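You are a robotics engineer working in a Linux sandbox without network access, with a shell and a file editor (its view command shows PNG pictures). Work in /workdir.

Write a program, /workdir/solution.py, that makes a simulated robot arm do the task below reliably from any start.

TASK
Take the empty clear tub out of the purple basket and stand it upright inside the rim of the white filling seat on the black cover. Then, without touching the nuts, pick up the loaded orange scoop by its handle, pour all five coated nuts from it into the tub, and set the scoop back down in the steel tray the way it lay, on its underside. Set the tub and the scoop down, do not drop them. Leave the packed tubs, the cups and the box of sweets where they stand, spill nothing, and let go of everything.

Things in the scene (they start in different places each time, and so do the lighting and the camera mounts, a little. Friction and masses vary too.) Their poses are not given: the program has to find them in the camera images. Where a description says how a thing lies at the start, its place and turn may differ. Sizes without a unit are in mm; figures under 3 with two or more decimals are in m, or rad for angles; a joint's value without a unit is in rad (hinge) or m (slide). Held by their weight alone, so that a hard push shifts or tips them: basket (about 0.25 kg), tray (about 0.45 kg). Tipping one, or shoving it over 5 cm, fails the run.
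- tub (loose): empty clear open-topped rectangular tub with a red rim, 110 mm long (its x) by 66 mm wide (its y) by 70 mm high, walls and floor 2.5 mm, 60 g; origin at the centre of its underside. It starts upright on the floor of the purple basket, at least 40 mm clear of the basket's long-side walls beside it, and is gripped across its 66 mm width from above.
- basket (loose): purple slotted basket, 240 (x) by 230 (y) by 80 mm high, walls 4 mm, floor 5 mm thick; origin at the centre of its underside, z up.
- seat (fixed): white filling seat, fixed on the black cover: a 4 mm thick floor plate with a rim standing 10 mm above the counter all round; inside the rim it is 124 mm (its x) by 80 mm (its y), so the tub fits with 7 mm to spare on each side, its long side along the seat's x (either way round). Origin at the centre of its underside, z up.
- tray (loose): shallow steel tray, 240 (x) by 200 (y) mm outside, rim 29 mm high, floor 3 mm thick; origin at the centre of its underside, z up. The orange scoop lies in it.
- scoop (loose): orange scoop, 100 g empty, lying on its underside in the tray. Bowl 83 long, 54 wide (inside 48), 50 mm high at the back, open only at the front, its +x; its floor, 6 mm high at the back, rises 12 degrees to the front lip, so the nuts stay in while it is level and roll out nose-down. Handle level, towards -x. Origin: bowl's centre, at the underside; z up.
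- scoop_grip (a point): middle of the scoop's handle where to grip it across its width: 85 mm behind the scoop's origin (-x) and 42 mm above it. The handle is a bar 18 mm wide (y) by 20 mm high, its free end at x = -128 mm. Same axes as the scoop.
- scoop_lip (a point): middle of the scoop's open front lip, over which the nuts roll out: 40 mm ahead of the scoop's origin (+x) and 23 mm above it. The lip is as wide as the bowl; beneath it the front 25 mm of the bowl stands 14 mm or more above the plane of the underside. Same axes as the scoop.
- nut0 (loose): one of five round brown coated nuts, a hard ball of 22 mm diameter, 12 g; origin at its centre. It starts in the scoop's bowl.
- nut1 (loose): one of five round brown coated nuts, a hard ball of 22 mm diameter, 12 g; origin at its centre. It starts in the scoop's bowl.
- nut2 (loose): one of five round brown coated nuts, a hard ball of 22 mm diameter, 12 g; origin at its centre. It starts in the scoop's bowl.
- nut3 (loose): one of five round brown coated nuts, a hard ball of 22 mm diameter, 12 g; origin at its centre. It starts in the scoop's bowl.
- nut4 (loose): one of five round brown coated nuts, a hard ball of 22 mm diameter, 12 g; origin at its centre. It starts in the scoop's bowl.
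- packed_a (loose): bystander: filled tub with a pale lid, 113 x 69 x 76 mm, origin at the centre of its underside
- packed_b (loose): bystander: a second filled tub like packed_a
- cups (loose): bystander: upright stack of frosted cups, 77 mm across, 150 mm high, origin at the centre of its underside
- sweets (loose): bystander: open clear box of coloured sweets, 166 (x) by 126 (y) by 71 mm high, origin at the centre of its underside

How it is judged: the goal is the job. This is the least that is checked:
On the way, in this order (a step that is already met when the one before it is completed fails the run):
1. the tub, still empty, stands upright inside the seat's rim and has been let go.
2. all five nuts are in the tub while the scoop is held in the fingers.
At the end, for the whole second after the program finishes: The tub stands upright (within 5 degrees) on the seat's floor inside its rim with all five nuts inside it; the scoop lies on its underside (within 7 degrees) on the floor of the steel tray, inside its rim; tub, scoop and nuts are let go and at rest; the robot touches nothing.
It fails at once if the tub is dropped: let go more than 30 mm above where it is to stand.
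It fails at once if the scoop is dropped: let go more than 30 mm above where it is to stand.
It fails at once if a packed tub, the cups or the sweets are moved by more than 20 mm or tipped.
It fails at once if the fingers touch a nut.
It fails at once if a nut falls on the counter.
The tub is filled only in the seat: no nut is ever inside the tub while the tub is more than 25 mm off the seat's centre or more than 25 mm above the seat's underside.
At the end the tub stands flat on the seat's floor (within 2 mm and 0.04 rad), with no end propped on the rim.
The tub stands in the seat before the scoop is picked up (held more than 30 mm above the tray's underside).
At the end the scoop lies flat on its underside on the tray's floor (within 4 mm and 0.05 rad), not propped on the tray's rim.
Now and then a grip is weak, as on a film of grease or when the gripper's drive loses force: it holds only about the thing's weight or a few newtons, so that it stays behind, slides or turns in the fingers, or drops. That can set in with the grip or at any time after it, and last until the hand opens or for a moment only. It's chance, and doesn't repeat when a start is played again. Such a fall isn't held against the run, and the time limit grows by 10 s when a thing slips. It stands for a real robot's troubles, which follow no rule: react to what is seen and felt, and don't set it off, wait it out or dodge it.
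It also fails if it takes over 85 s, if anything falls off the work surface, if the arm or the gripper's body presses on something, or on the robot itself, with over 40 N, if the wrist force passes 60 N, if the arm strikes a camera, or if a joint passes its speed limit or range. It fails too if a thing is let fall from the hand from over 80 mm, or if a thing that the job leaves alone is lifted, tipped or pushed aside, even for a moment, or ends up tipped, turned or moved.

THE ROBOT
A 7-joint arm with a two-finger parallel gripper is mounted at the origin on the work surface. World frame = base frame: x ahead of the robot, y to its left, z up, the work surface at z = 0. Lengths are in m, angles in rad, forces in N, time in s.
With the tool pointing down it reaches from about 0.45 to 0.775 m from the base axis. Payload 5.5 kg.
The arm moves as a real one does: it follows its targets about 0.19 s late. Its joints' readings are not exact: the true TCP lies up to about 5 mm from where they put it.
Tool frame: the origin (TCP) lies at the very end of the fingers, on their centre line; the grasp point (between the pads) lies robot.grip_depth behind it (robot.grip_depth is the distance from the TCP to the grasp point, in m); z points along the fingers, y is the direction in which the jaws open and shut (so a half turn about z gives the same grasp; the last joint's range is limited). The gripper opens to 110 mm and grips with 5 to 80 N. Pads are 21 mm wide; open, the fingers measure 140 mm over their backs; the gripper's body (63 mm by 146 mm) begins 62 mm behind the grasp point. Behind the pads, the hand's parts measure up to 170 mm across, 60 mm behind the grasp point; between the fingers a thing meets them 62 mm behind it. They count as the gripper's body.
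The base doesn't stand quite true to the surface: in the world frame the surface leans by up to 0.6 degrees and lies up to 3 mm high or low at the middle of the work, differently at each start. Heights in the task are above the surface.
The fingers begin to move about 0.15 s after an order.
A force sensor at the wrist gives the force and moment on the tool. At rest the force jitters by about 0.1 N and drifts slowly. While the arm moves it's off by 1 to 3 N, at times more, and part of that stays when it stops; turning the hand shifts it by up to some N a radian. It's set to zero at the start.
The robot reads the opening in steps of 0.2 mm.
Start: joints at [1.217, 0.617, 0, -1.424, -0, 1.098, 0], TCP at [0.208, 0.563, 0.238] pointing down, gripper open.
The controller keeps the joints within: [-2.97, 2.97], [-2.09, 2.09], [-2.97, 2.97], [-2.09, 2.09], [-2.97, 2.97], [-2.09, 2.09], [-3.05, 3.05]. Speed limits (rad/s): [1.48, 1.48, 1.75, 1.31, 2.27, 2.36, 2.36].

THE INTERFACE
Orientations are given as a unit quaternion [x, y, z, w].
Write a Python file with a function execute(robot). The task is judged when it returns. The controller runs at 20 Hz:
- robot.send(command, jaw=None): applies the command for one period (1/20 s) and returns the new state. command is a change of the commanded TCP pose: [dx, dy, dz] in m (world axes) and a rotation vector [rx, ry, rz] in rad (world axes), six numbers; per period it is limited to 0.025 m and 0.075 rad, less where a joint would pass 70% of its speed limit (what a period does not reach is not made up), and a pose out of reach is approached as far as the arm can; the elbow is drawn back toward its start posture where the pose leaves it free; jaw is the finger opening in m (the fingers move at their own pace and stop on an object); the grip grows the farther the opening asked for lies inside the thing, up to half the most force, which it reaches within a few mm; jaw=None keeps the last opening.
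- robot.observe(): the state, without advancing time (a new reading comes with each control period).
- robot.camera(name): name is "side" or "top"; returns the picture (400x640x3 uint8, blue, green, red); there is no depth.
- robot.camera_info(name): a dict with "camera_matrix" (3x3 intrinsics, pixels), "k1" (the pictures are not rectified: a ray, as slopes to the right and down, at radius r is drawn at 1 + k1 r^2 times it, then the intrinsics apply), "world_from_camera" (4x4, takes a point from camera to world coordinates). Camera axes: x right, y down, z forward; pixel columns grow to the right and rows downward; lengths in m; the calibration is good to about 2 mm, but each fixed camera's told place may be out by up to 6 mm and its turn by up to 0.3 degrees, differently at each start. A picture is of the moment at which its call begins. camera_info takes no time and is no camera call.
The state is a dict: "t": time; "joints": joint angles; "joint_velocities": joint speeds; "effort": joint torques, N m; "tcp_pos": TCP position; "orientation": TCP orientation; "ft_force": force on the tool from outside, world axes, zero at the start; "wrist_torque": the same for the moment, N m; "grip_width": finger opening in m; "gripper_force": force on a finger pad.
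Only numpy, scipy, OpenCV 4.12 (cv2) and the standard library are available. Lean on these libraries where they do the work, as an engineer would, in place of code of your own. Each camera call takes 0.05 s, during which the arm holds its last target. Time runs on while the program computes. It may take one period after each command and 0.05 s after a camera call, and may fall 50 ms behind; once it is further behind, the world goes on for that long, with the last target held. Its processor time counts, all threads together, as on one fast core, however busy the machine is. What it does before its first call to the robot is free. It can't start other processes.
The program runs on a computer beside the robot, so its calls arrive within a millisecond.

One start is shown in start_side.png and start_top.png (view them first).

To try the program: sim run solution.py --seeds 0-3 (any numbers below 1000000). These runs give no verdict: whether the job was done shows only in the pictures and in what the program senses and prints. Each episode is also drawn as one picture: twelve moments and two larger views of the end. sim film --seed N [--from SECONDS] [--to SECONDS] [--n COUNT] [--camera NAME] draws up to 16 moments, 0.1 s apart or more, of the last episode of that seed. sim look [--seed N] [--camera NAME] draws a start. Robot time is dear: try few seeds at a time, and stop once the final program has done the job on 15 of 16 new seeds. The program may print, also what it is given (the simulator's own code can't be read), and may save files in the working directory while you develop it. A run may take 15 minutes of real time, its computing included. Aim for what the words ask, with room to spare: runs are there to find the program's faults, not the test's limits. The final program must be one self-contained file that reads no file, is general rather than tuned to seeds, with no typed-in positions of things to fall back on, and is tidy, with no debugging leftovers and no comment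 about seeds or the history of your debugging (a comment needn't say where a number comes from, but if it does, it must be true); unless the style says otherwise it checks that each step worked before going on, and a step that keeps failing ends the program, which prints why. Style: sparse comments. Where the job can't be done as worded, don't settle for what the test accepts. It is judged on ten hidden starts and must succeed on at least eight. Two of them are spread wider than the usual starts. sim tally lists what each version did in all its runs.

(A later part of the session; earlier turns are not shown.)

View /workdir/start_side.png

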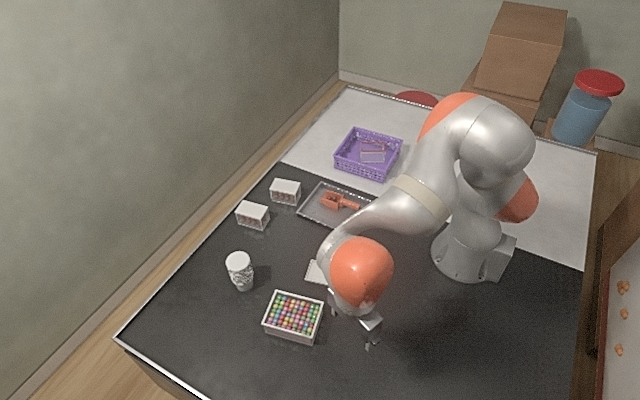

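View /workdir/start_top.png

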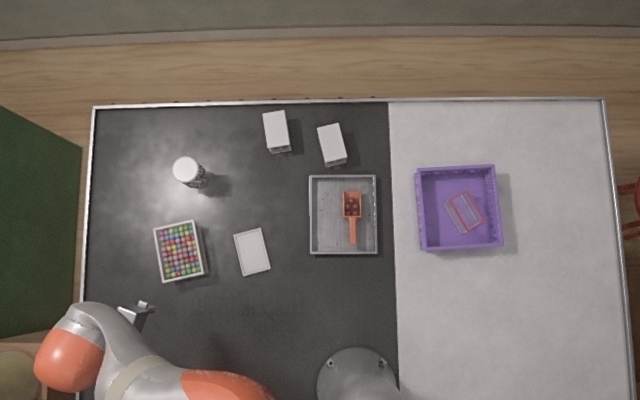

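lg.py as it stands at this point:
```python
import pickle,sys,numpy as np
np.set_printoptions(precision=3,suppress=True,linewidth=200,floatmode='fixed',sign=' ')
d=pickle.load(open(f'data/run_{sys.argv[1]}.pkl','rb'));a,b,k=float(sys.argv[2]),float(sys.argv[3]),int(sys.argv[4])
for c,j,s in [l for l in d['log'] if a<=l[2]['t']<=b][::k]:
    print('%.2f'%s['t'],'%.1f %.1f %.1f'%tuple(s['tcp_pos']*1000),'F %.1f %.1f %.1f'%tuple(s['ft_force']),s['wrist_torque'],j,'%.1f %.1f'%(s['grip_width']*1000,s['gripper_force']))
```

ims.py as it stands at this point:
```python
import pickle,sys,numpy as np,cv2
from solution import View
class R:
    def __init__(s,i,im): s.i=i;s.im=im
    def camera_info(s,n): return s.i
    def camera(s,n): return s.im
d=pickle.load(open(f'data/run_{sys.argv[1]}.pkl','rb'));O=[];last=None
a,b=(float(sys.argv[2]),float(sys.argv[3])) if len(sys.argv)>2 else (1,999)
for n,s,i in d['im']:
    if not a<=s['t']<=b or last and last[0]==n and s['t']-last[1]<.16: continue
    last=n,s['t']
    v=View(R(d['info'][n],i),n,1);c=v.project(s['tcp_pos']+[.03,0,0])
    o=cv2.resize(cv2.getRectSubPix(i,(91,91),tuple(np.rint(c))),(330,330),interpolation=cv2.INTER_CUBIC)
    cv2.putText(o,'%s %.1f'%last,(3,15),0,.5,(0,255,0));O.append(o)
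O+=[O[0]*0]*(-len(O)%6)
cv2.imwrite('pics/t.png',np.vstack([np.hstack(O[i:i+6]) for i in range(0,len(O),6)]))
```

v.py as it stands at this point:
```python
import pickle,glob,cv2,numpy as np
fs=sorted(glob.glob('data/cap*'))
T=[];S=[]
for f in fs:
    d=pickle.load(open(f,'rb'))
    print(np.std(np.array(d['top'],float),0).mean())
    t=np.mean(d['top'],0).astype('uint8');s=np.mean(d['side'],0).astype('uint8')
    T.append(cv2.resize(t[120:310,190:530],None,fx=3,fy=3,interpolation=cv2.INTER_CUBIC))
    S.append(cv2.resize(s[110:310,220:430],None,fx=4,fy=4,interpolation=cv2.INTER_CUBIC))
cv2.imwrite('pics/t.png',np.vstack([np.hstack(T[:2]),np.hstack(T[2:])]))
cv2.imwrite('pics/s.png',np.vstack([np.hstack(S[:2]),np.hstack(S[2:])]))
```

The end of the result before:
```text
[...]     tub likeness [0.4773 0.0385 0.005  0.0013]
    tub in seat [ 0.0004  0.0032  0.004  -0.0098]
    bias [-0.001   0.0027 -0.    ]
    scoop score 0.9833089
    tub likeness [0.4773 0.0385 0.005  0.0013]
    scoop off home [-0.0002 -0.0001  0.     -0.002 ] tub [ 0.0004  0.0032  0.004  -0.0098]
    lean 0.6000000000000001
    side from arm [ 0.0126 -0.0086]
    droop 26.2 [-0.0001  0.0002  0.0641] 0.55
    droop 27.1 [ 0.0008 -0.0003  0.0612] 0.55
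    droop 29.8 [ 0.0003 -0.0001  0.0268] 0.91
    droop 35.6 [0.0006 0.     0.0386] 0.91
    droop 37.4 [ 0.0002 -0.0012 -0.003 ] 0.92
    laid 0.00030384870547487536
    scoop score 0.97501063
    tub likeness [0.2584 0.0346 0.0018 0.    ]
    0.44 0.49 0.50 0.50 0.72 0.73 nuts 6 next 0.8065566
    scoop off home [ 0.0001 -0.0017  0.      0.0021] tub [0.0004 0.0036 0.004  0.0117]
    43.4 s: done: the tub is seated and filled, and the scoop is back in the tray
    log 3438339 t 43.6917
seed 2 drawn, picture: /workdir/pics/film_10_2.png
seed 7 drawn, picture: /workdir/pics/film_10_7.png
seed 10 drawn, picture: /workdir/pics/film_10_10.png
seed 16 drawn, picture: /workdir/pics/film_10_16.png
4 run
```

```bash
cd /workdir; python3 lg.py 3400918 7.9 9 2; echo; python3 lg.py 3239122 27.3 30 2; echo; python3 lg.py 3786646 25.4 42 4
cat > t5.py <<'E'
import pickle,glob,io,contextlib,os
exec(open('src.py').read())
exec('class R'+open('t2.py').read().split('class R')[1].split('for n in')[0])
O=[]
for f in sorted(glob.glob('data/run_*'),key=os.path.getmtime):
    d=pickle.load(open(f,'rb'))
    v=View(R(d['info']['top'],[i for c,s,i in d['im'] if c=='top'][-1]),'top',1)
    try:
        with contextlib.redirect_stdout(io.StringIO()): tub=find_tub(v,.004)
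    except Failure: continue
    print(f,end=' ');count_nuts(v,tub)
    x,y=np.mgrid[.075:-.075:-.0005,.055:-.055:-.0005]
    o=cv2.remap(v.image,np.float32(v.project(apply(tub,np.dstack([x,y,0*x+.014])))),None,cv2.INTER_CUBIC).clip(0,255).astype('uint8')
    cv2.putText(o,f[9:-4],(3,12),0,.45,(0,255,0));O.append(o)
O+=[O[0]*0]*(-len(O)%8)
cv2.imwrite('pics/t.png',np.vstack([np.hstack(O[i:i+8]) for i in range(0,len(O),8)]))
E
python3 t5.py
```

View /workdir/pics/t.png

```text
7.91 355.8 -252.0 36.5 F -1.1 0.0 -0.1 [-0.022 -0.010  0.012] 0.07302699999999998 83.5 0.0
8.01 355.8 -252.0 36.5 F -1.1 0.0 -0.0 [-0.014 -0.019  0.001] 0.06702699999999998 77.6 0.0
8.11 355.8 -252.0 36.5 F -1.1 0.0 -0.0 [-0.011 -0.005  0.008] 0.06102699999999997 71.7 0.0
8.21 355.8 -252.0 36.5 F -1.0 0.3 1.8 [ 0.046 -0.044  0.000] 0.055026999999999965 65.8 40.0
8.31 355.8 -252.0 36.5 F -1.1 0.2 0.7 [ 0.026 -0.042  0.007] 0.055026999999999965 65.8 39.9
8.41 355.8 -252.0 36.5 F -1.0 -0.1 0.0 [-0.016 -0.026  0.010] 0.055026999999999965 65.8 16.9
8.51 355.8 -252.0 36.5 F -1.1 -0.1 -0.1 [-0.022 -0.023 -0.011] 0.055026999999999965 66.1 6.1
8.61 355.8 -252.0 36.5 F -1.1 -0.1 -0.0 [-0.020 -0.028 -0.002] 0.09 66.1 6.0
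8.71 355.8 -252.0 36.5 F -1.1 -0.1 -0.0 [-0.002 -0.020  0.005] 0.09 66.1 6.0
8.81 355.8 -252.0 36.5 F -0.9 -0.1 -0.0 [-0.009 -0.017  0.006] 0.09 84.9 0.0
8.91 355.8 -252.0 36.5 F -1.0 0.0 -0.0 [-0.007 -0.013  0.004] 0.09 89.4 0.0

27.30 516.0 -55.6 31.5 F 0.2 -0.8 -0.0 [-0.022 -0.015  0.011] 0.013939999999999966 24.5 0.0
27.40 516.0 -55.6 31.5 F 0.2 -1.0 0.1 [-0.062 -0.010  0.013] 0.007939999999999961 18.6 0.1
27.50 516.0 -55.6 31.5 F -0.0 -0.8 0.8 [ 0.038  0.015  0.026] 0.007939999999999961 17.9 39.9
27.60 516.0 -55.5 31.5 F -0.1 -0.8 0.9 [ 0.052  0.014  0.021] 0.007939999999999961 17.9 39.9
27.70 516.0 -55.6 31.5 F 0.2 -0.9 0.6 [ 0.013 -0.003 -0.003] 0.007939999999999961 17.9 26.9
27.95 516.0 -55.6 31.5 F 0.3 -1.0 0.5 [ 0.012 -0.029  0.001] 0.007939999999999961 17.9 26.7
28.05 515.9 -55.5 31.9 F 0.1 -0.5 -1.3 [-0.005 -0.033  0.014] 0.007939999999999961 17.9 26.7
28.15 515.9 -55.5 33.9 F -0.4 -1.1 -2.0 [ 0.005 -0.020  0.002] 0.007939999999999961 17.9 26.7
28.25 515.9 -55.5 37.3 F 0.2 0.3 -1.1 [ 0.008 -0.026  0.014] 0.007939999999999961 17.9 26.7
28.35 515.9 -55.5 40.8 F 0.3 -0.6 -1.3 [-0.046  0.078  0.013] 0.007939999999999961 17.9 40.0
28.45 516.0 -55.5 43.0 F -0.3 -0.8 -1.8 [-0.044  0.083  0.010] 0.007939999999999961 17.9 40.0
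28.55 515.9 -55.6 43.9 F -0.4 -0.6 -1.6 [-0.043  0.089 -0.000] 0.007939999999999961 17.9 40.0
28.65 515.9 -55.5 44.2 F -0.2 -0.5 -1.8 [-0.036  0.077  0.010] 0.007939999999999961 17.9 40.0
28.80 515.9 -55.5 44.4 F 0.1 -0.6 -1.8 [-0.039  0.078  0.004] 0.007939999999999961 17.9 40.0
28.90 515.9 -55.6 43.9 F -0.0 -0.6 -1.7 [-0.039  0.086  0.012] 0.007939999999999961 17.9 40.0
29.00 515.9 -55.6 42.7 F -0.3 -1.1 -1.9 [-0.054  0.074  0.003] 0.007939999999999961 17.9 40.0
29.10 515.9 -55.6 41.1 F 0.2 -0.4 -1.4 [-0.044  0.071  0.009] 0.007939999999999961 17.9 40.0
29.20 515.9 -55.5 39.4 F -0.0 -0.1 -2.0 [-0.042  0.081  0.017] 0.007939999999999961 17.9 40.0
29.30 515.9 -55.6 37.6 F -1.0 -0.7 1.6 [ 0.057 -0.010  0.016] 0.007939999999999961 17.9 40.0
29.40 516.1 -55.6 36.0 F -1.1 -1.6 7.7 [ 0.140 -0.233  0.015] 0.007939999999999961 17.9 40.0
29.50 516.2 -55.6 36.4 F 1.0 -0.3 1.5 [ 0.107 -0.263  0.001] 0.007939999999999961 17.9 40.0
29.60 515.9 -55.5 37.1 F -0.3 -0.8 -1.6 [-0.039  0.091  0.011] 0.007939999999999961 17.9 40.0
29.70 515.9 -55.5 37.5 F -0.2 -0.6 -1.8 [-0.043  0.085  0.009] 0.007939999999999961 17.9 40.0
29.80 515.9 -55.6 37.6 F -0.2 -0.7 -1.9 [-0.048  0.086  0.006] 0.007939999999999961 17.9 40.0
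29.90 515.9 -55.5 37.7 F -0.2 -0.7 -2.0 [-0.049  0.086 -0.001] 0.007939999999999961 17.9 40.0
30.00 515.9 -55.6 37.7 F -0.1 -0.8 -1.7 [-0.048  0.087  0.007] 0.041999999999999996 17.9 40.0

25.42 513.0 50.1 31.5 F 0.3 0.3 0.6 [ 0.036  0.014 -0.005] 0.007939999999999961 17.9 39.7
25.62 513.0 50.1 31.5 F 0.4 0.3 0.6 [ 0.030  0.014  0.003] 0.007939999999999961 17.9 39.7
25.97 512.9 50.1 32.6 F 0.5 0.1 -2.1 [-0.029  0.092 -0.005] 0.007939999999999961 17.9 39.7
26.17 512.9 50.1 39.1 F 0.5 -0.1 -1.4 [-0.037  0.086 -0.007] 0.007939999999999961 17.9 39.7
26.37 513.0 50.1 43.5 F 0.4 0.1 -1.7 [-0.039  0.095 -0.010] 0.007939999999999961 17.9 39.7
26.62 512.9 50.1 44.4 F 0.5 0.3 -1.9 [-0.037  0.089 -0.004] 0.007939999999999961 17.9 39.7
26.82 512.8 50.1 48.2 F 0.5 0.2 -3.4 [-0.036  0.090  0.001] 0.007939999999999961 17.9 39.7
27.02 513.1 50.2 74.4 F -0.2 0.3 -0.7 [ 0.010 -0.047  0.018] 0.007939999999999961 17.9 14.6
27.22 513.4 50.2 111.6 F 0.8 0.6 0.9 [-0.027  0.071 -0.009] 0.007939999999999961 17.9 40.0
27.42 513.1 50.2 129.0 F 0.2 0.6 -1.6 [-0.057  0.082  0.005] 0.007939999999999961 17.9 40.0
27.62 512.1 55.1 132.0 F 0.6 -1.7 -1.8 [-0.155  0.056 -0.004] 0.007939999999999961 17.9 40.0
27.82 506.3 82.6 132.4 F 0.8 -2.2 -0.5 [-0.171  0.034 -0.009] 0.007939999999999961 17.9 40.0
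28.02 489.4 139.4 132.5 F -0.0 -2.1 -1.1 [-0.068  0.022 -0.013] 0.007939999999999961 17.9 40.0
28.22 458.8 207.4 132.5 F 0.3 -0.2 -0.1 [ 0.031  0.039 -0.022] 0.007939999999999961 17.9 40.0
28.42 421.8 265.6 132.5 F -1.3 2.2 -2.8 [ 0.107  0.077  0.006] 0.007939999999999961 17.7 40.0
28.62 395.1 298.7 132.5 F -0.0 1.8 -1.8 [ 0.101  0.175 -0.000] 0.007939999999999961 17.9 40.0
28.82 385.7 309.0 132.5 F 0.1 0.6 -1.6 [ 0.019  0.114  0.001] 0.007939999999999961 17.9 40.0
29.02 384.1 310.8 132.5 F 0.3 0.4 -2.0 [-0.005  0.093 -0.010] 0.007939999999999961 17.9 40.0
29.27 384.4 311.0 132.5 F -0.4 0.4 -1.8 [-0.005  0.132 -0.006] 0.007939999999999961 17.9 40.0
29.47 390.0 311.4 133.2 F 0.8 0.6 -1.9 [-0.017  0.063 -0.003] 0.007939999999999961 17.9 40.0
29.67 392.8 311.5 134.9 F -0.6 0.7 -1.8 [-0.005  0.053 -0.000] 0.007939999999999961 17.9 40.0
29.87 394.7 311.6 137.8 F 0.4 0.6 -1.7 [-0.001 -0.018  0.000] 0.007939999999999961 17.9 40.0
30.07 396.7 311.7 140.9 F 0.6 -0.1 -1.5 [-0.005 -0.093  0.000] 0.007939999999999961 17.9 40.0
30.27 398.7 311.8 143.9 F 0.5 0.3 -1.4 [ 0.015 -0.195 -0.008] 0.007939999999999961 17.9 40.0
30.47 401.0 311.9 146.8 F -0.0 0.5 -1.2 [ 0.014 -0.286  0.005] 0.007939999999999961 17.7 40.0
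30.67 403.4 312.0 149.7 F 0.8 1.1 -1.2 [ 0.013 -0.355  0.000] 0.007939999999999961 17.9 40.0
30.87 405.7 312.1 152.7 F 0.9 0.2 -0.9 [ 0.029 -0.437 -0.003] 0.007939999999999961 17.9 40.0
31.07 406.3 312.2 153.6 F 0.3 0.7 -0.8 [ 0.028 -0.449  0.006] 0.007939999999999961 17.9 40.0
31.27 406.4 312.2 153.8 F 0.2 0.5 -0.9 [ 0.020 -0.444  0.010] 0.007939999999999961 17.9 40.0
31.47 406.4 312.2 153.8 F 0.2 0.6 -0.9 [ 0.022 -0.444  0.004] 0.007939999999999961 17.9 40.0
31.67 406.4 312.2 153.8 F 0.3 0.6 -0.9 [ 0.022 -0.439  0.011] 0.007939999999999961 17.9 40.0
31.87 406.4 312.2 153.8 F 0.6 0.6 -0.9 [ 0.020 -0.445  0.013] 0.007939999999999961 17.9 40.0
32.07 404.9 312.1 151.3 F 1.4 -0.1 -1.5 [ 0.009 -0.427 -0.005] 0.007939999999999961 17.9 40.0
32.27 399.5 311.8 144.2 F 0.4 -0.4 -1.7 [ 0.015 -0.227 -0.000] 0.007939999999999961 17.9 40.0
32.47 394.5 311.4 136.6 F -0.5 0.2 -1.3 [-0.009  0.012  0.002] 0.007939999999999961 17.9 40.0
32.67 392.7 311.4 136.3 F -0.0 0.7 -1.7 [-0.011  0.062  0.001] 0.007939999999999961 17.9 40.0
32.87 392.6 311.5 141.3 F 0.6 0.4 -0.9 [-0.010  0.052  0.001] 0.007939999999999961 17.9 40.0
33.12 392.6 311.5 142.4 F 0.2 0.3 -1.0 [-0.000  0.050 -0.001] 0.007939999999999961 17.9 40.0
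33.32 392.5 311.4 145.6 F 0.1 1.1 -1.2 [-0.014  0.044 -0.001] 0.007939999999999961 17.9 40.0
33.52 392.5 311.5 155.1 F 0.6 0.8 -1.0 [-0.017  0.062 -0.011] 0.007939999999999961 17.9 40.0
33.72 392.6 311.5 166.1 F 0.8 0.4 -1.2 [-0.015  0.066 -0.007] 0.007939999999999961 17.9 40.0
33.92 392.6 311.5 177.3 F 0.8 0.2 -1.0 [-0.011  0.046 -0.007] 0.007939999999999961 17.9 40.0
34.12 392.7 311.4 185.4 F 0.4 0.6 0.2 [ 0.018  0.064 -0.006] 0.007939999999999961 17.9 40.0
34.32 398.0 305.1 187.2 F -1.6 2.3 -0.7 [ 0.115  0.148 -0.000] 0.007939999999999961 17.9 40.0
34.52 422.2 274.4 187.4 F 1.0 1.7 -1.3 [ 0.108  0.115  0.005] 0.007939999999999961 17.9 40.0
34.72 458.1 216.9 187.5 F 1.4 2.9 -0.8 [ 0.028  0.023 -0.011] 0.007939999999999961 17.9 40.0
34.92 488.7 147.6 187.5 F 0.6 -0.3 -0.0 [-0.058 -0.013  0.005] 0.007939999999999961 17.9 40.0
35.12 506.3 86.1 187.5 F -1.0 -4.1 -1.4 [-0.185 -0.011 -0.001] 0.007939999999999961 17.9 40.0
35.32 511.8 57.1 187.5 F 0.2 -0.9 -1.4 [-0.135  0.020  0.010] 0.007939999999999961 17.9 40.0
35.52 512.8 51.0 187.5 F 0.5 0.4 -1.1 [-0.046  0.046 -0.004] 0.007939999999999961 17.9 40.0
35.77 513.0 50.1 187.5 F 0.2 0.3 -1.1 [-0.023  0.062 -0.016] 0.007939999999999961 17.9 40.0
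35.97 514.2 50.4 186.5 F 0.1 0.3 0.3 [-0.011  0.032 -0.001] 0.007939999999999961 17.9 40.0
36.17 514.7 50.5 174.3 F 0.0 0.2 0.5 [-0.030  0.043  0.000] 0.007939999999999961 17.9 40.0
36.37 514.7 50.5 155.7 F 0.7 1.1 -1.0 [-0.018  0.042 -0.001] 0.007939999999999961 17.9 40.0
36.57 514.7 50.6 136.1 F 0.5 0.9 -1.0 [-0.029  0.038  0.006] 0.007939999999999961 17.9 40.0
36.77 514.7 50.5 116.4 F 0.9 -0.6 -0.8 [-0.029  0.047 -0.009] 0.007939999999999961 17.9 40.0
36.97 514.7 50.6 96.6 F 0.5 0.6 -0.6 [-0.021  0.051 -0.002] 0.007939999999999961 17.9 40.0
37.17 514.6 50.5 79.6 F -0.1 0.1 -2.0 [-0.024  0.052  0.012] 0.007939999999999961 17.9 40.0
37.37 514.6 50.5 74.7 F 0.2 0.5 -1.0 [-0.028  0.043 -0.002] 0.007939999999999961 17.9 40.0
37.57 514.6 50.5 73.9 F 0.3 0.3 -0.7 [-0.022  0.046 -0.005] 0.007939999999999961 17.9 40.0
37.77 514.6 50.6 72.4 F 0.1 0.9 -1.0 [-0.028  0.047  0.003] 0.007939999999999961 17.9 40.0
37.97 514.6 50.5 70.2 F 0.1 0.6 -1.4 [-0.029  0.053  0.003] 0.007939999999999961 17.9 40.0
38.17 514.6 50.5 67.8 F -0.1 -0.0 -0.7 [-0.032  0.047 -0.004] 0.007939999999999961 17.9 40.0
38.37 514.6 50.5 65.5 F 0.3 0.3 -1.0 [-0.022  0.038  0.004] 0.007939999999999961 17.9 40.0
38.57 514.6 50.5 63.2 F 0.1 0.1 -1.0 [-0.028  0.042 -0.005] 0.007939999999999961 17.9 40.0
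38.77 514.6 50.5 60.8 F 0.1 0.2 -1.4 [-0.022  0.050 -0.007] 0.007939999999999961 17.9 40.0
38.97 514.6 50.5 58.5 F -0.0 0.7 -1.0 [-0.026  0.051 -0.011] 0.007939999999999961 17.9 40.0
39.17 514.6 50.5 56.1 F -0.0 0.2 -0.8 [-0.023  0.034  0.010] 0.007939999999999961 17.9 40.0
39.37 514.7 50.6 54.5 F 0.4 1.0 3.8 [ 0.208 -0.380  0.011] 0.007939999999999961 17.9 40.0
39.57 514.6 50.5 55.7 F 0.2 0.4 -1.1 [-0.031  0.042 -0.001] 0.007939999999999961 17.9 40.0
39.77 514.6 50.5 55.9 F 0.6 0.5 -1.1 [-0.027  0.015 -0.001] 0.007939999999999961 17.9 40.0
39.97 511.1 49.4 53.3 F 1.5 0.9 6.3 [ 0.311 -0.860 -0.005] 0.007939999999999961 17.9 40.0
40.17 504.9 47.6 47.1 F 1.8 0.7 6.1 [ 0.310 -0.792 -0.012] 0.007939999999999961 17.9 40.0
40.37 502.0 46.8 44.1 F 1.5 0.5 4.1 [ 0.235 -0.623 -0.006] 0.007939999999999961 17.9 40.0
40.57 501.2 46.6 46.9 F 0.4 0.4 -0.8 [-0.034  0.053 -0.005] 0.007939999999999961 17.9 40.0
40.77 501.8 46.8 47.8 F -0.9 -0.0 -0.7 [-0.042  0.108  0.003] 0.007939999999999961 17.9 40.0
40.97 509.5 49.0 49.0 F 0.5 0.3 -1.7 [-0.015  0.007  0.004] 0.007939999999999961 17.9 40.0
41.17 512.5 49.9 47.7 F 0.1 0.2 -1.0 [-0.014  0.039 -0.003] 0.007939999999999961 17.9 40.0
41.37 512.9 50.0 44.3 F -1.4 -0.8 4.3 [ 0.117 -0.147  0.003] 0.007939999999999961 17.9 40.0
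41.57 513.2 50.1 43.1 F 1.1 -0.1 1.5 [ 0.109 -0.268 -0.014] 0.007939999999999961 17.9 40.0
41.77 512.9 50.0 44.3 F 0.1 0.0 -1.0 [-0.038  0.058 -0.001] 0.007939999999999961 17.9 40.0
41.97 512.9 50.1 44.5 F 0.1 0.3 -1.3 [-0.026  0.048 -0.005] 0.007939999999999961 17.9 40.0
data/run_3499355.pkl 0.46 0.49 0.52 0.57 0.69 nuts 5 next 0.82826215
data/run_3429176.pkl 0.51 0.51 0.62 0.62 0.64 nuts 5 next 0.76312006
data/run_3438339.pkl 0.44 0.49 0.50 0.51 0.72 0.75 nuts 6 next 0.7965996
data/run_3239122.pkl 0.46 0.49 0.49 0.66 0.67 0.74 nuts 6 next 0.7787787
data/run_3400918.pkl 0.39 0.40 0.44 0.58 0.62 0.68 nuts 6 next 0.7507023
data/run_3786646.pkl 0.47 0.49 0.51 0.57 nuts 4 next 0.75530267
```

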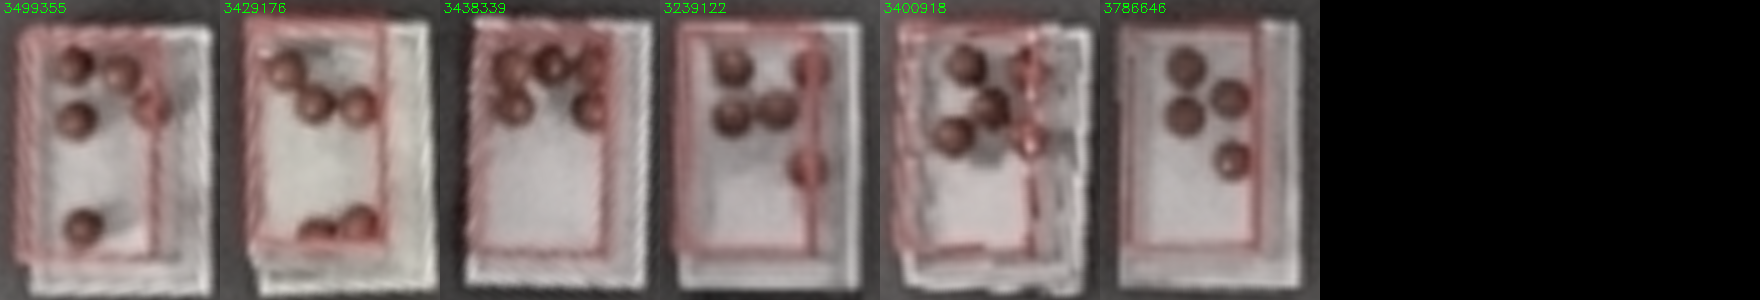

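```bash
cd /workdir; python3 lg.py 3786646 26.7 27.5 1; python3 lg.py 3239122 27.55 28.45 1; python3 ims.py 3786646 25 36;  sim film --seed 10 --from 26.8 --to 29.2 --n 16 --camera side
```

View /workdir/pics/t.png

```text
26.72 512.9 50.1 44.8 F 0.7 0.0 -2.5 [-0.048  0.088 -0.007] 0.007939999999999961 17.9 39.7
26.77 512.8 50.1 45.9 F 0.5 -0.0 -2.4 [-0.047  0.093 -0.003] 0.007939999999999961 17.9 39.7
26.82 512.8 50.1 48.2 F 0.5 0.2 -3.4 [-0.036  0.090  0.001] 0.007939999999999961 17.9 39.7
26.87 512.8 50.0 52.2 F -0.1 -0.9 -4.7 [-0.052  0.093  0.010] 0.007939999999999961 17.9 39.7
26.92 512.8 50.1 58.1 F 0.3 -0.1 -3.3 [-0.037  0.091 -0.002] 0.007939999999999961 17.9 39.7
26.97 512.9 50.1 65.6 F -0.7 -0.1 -3.3 [-0.052  0.087  0.002] 0.007939999999999961 17.9 39.7
27.02 513.1 50.2 74.4 F -0.2 0.3 -0.7 [ 0.010 -0.047  0.018] 0.007939999999999961 17.9 14.6
27.07 513.1 50.1 83.9 F 0.5 -0.5 -1.7 [-0.008 -0.004 -0.006] 0.007939999999999961 17.9 40.0
27.12 513.3 50.1 93.7 F 0.6 0.2 -1.3 [-0.036  0.058  0.002] 0.007939999999999961 17.9 40.0
27.17 513.4 50.2 103.2 F 1.3 1.1 0.8 [-0.032  0.074 -0.010] 0.007939999999999961 17.9 40.0
27.22 513.4 50.2 111.6 F 0.8 0.6 0.9 [-0.027  0.071 -0.009] 0.007939999999999961 17.9 40.0
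27.27 513.4 50.1 118.4 F 0.9 1.0 -0.9 [-0.041  0.077  0.003] 0.007939999999999961 17.9 40.0
27.32 513.3 50.1 123.4 F 1.2 1.1 0.2 [-0.045  0.078  0.006] 0.007939999999999961 17.9 40.0
27.37 513.3 50.1 126.8 F 0.2 0.8 -0.9 [-0.037  0.076 -0.002] 0.007939999999999961 17.9 40.0
27.42 513.1 50.2 129.0 F 0.2 0.6 -1.6 [-0.057  0.082  0.005] 0.007939999999999961 17.9 40.0
27.47 513.0 50.5 130.3 F 0.4 0.4 -0.8 [-0.084  0.088  0.005] 0.007939999999999961 17.9 40.0
27.55 516.0 -55.5 31.5 F 0.0 -0.8 0.9 [ 0.037  0.024  0.017] 0.007939999999999961 17.9 39.9
27.60 516.0 -55.5 31.5 F -0.1 -0.8 0.9 [ 0.052  0.014  0.021] 0.007939999999999961 17.9 39.9
27.65 516.0 -55.6 31.5 F 0.1 -0.9 0.6 [ 0.014 -0.003 -0.006] 0.007939999999999961 17.9 28.6
27.70 516.0 -55.6 31.5 F 0.2 -0.9 0.6 [ 0.013 -0.003 -0.003] 0.007939999999999961 17.9 26.9
27.75 516.0 -55.6 31.5 F 0.1 -0.9 0.5 [-0.002 -0.006  0.006] 0.007939999999999961 17.9 26.7
27.95 516.0 -55.6 31.5 F 0.3 -1.0 0.5 [ 0.012 -0.029  0.001] 0.007939999999999961 17.9 26.7
28.00 516.0 -55.6 31.6 F 0.4 -0.7 -0.8 [ 0.010 -0.044  0.006] 0.007939999999999961 17.9 26.7
28.05 515.9 -55.5 31.9 F 0.1 -0.5 -1.3 [-0.005 -0.033  0.014] 0.007939999999999961 17.9 26.7
28.10 515.9 -55.5 32.7 F -0.1 -0.8 -1.3 [-0.001 -0.018 -0.002] 0.007939999999999961 17.9 26.7
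28.15 515.9 -55.5 33.9 F -0.4 -1.1 -2.0 [ 0.005 -0.020  0.002] 0.007939999999999961 17.9 26.7
28.20 515.9 -55.5 35.5 F -0.2 -0.8 -1.5 [ 0.008 -0.022  0.003] 0.007939999999999961 17.9 26.7
28.25 515.9 -55.5 37.3 F 0.2 0.3 -1.1 [ 0.008 -0.026  0.014] 0.007939999999999961 17.9 26.7
28.30 515.9 -55.5 39.1 F 0.8 0.3 -1.3 [-0.034  0.085  0.013] 0.007939999999999961 17.9 40.0
28.35 515.9 -55.5 40.8 F 0.3 -0.6 -1.3 [-0.046  0.078  0.013] 0.007939999999999961 17.9 40.0
28.40 515.9 -55.6 42.1 F -0.3 -0.7 -1.4 [-0.037  0.070  0.000] 0.007939999999999961 17.9 40.0
28.45 516.0 -55.5 43.0 F -0.3 -0.8 -1.8 [-0.044  0.083  0.010] 0.007939999999999961 17.9 40.0
picture: /workdir/pics/part_0_10.png
```

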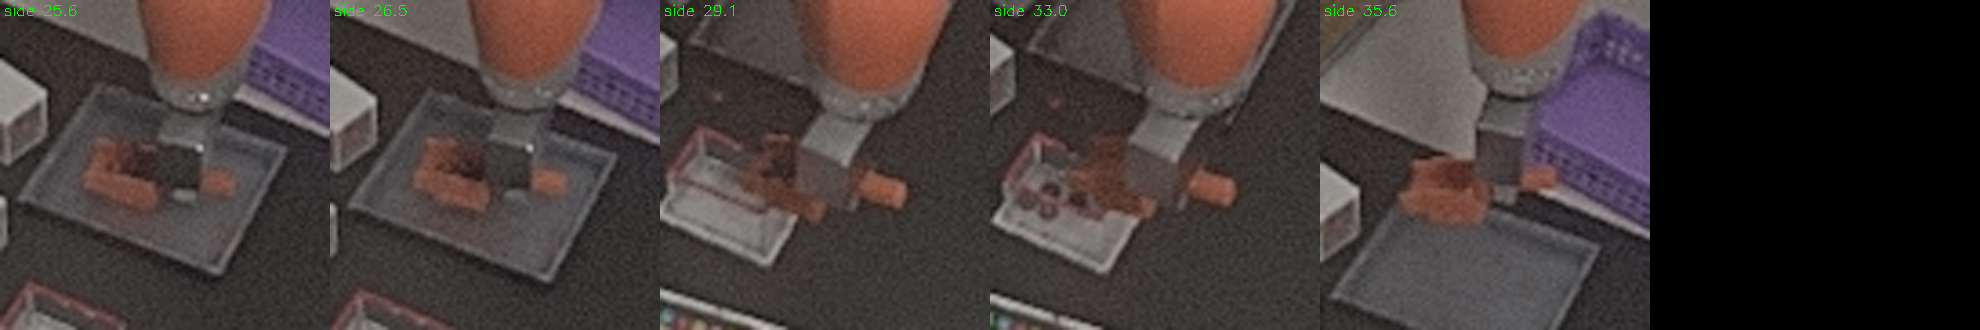

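```bash
cd /workdir; cat > t6.py <<'E'
import pickle,glob,io,contextlib,os
exec(open('src.py').read())
np.set_printoptions(precision=3,suppress=True,linewidth=200)
exec('class R'+open('t2.py').read().split('class R')[1].split('for n in')[0])
for f in sorted(glob.glob('data/run_*'),key=os.path.getmtime):
    d=pickle.load(open(f,'rb'));L=[l[2] for l in d['log']]
    i=next(k for k,s in enumerate(L) if s['grip_width']<.02);j=next(k for k in range(i,len(L)) if L[k]['tcp_pos'][2]>L[i]['tcp_pos'][2]+.0115)
    m=lambda a,b,k:np.mean([s[k] for s in L[a:b]],0)
    h=H(L[i]);print(f,'lean %.2f'%coords(h)[4],m(j,j+3,'ft_force')-m(i-10,i-6,'ft_force'),(m(j,j+3,'wrist_torque')-m(i-10,i-6,'wrist_torque'))@h[:3,1])
    T=[(s['t'],im) for c,s,im in d['im'] if c=='top']
    e=[im for t,im in T if t<L[i]['t']][-1];F=[]
    x,y=np.mgrid[-0.050:0.0501:0.002, -0.028:0.0281:0.002]
    for im in(e,T[-1][1]):
        v=View(R(d['info']['top'],im),'top',1)
        with contextlib.redirect_stdout(io.StringIO()): tub=find_tub(v,.004)
        F.append(gaussian_filter(v.sample(v.grey-v.red,apply(tub,np.dstack([x,y,0*x+.014]))),2.5))
    shade=F[1]/F[0];shade[outside(x,y,.088,.044)>.001]=9
    for _ in range(7):
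        k=np.argmin(shade);print('%.2f'%shade.min(),end=' ');shade[np.hypot(x-x.flat[k],y-y.flat[k])<.018]=9
    print()
E
python3 t6.py
```

```text
data/run_3499355.pkl lean 0.05 [-0.172 -0.039 -1.697] 0.09416981795106627
0.21 0.28 0.31 0.34 0.40 0.78 0.80 
data/run_3429176.pkl lean 0.05 [ 0.009  0.005 -1.502] 0.13038888790824765
0.29 0.31 0.31 0.34 0.38 0.72 0.72 
data/run_3438339.pkl lean 0.60 [ 0.427  0.215 -1.29 ] -0.051052529138478873
0.18 0.22 0.25 0.26 0.58 0.58 0.76 
data/run_3239122.pkl lean -0.00 [-0.396  0.21  -1.677] 0.10432170004312612
0.28 0.28 0.30 0.40 0.46 0.61 0.73 
data/run_3400918.pkl lean -0.00 [ 0.233 -0.02  -1.526] 0.07572613270443883
0.19 0.26 0.26 0.39 0.46 0.70 0.78 
data/run_3786646.pkl lean 0.00 [ 0.04  -0.154 -1.835] 0.10457925408784188
0.32 0.34 0.35 0.37 0.80 0.81 0.90
```

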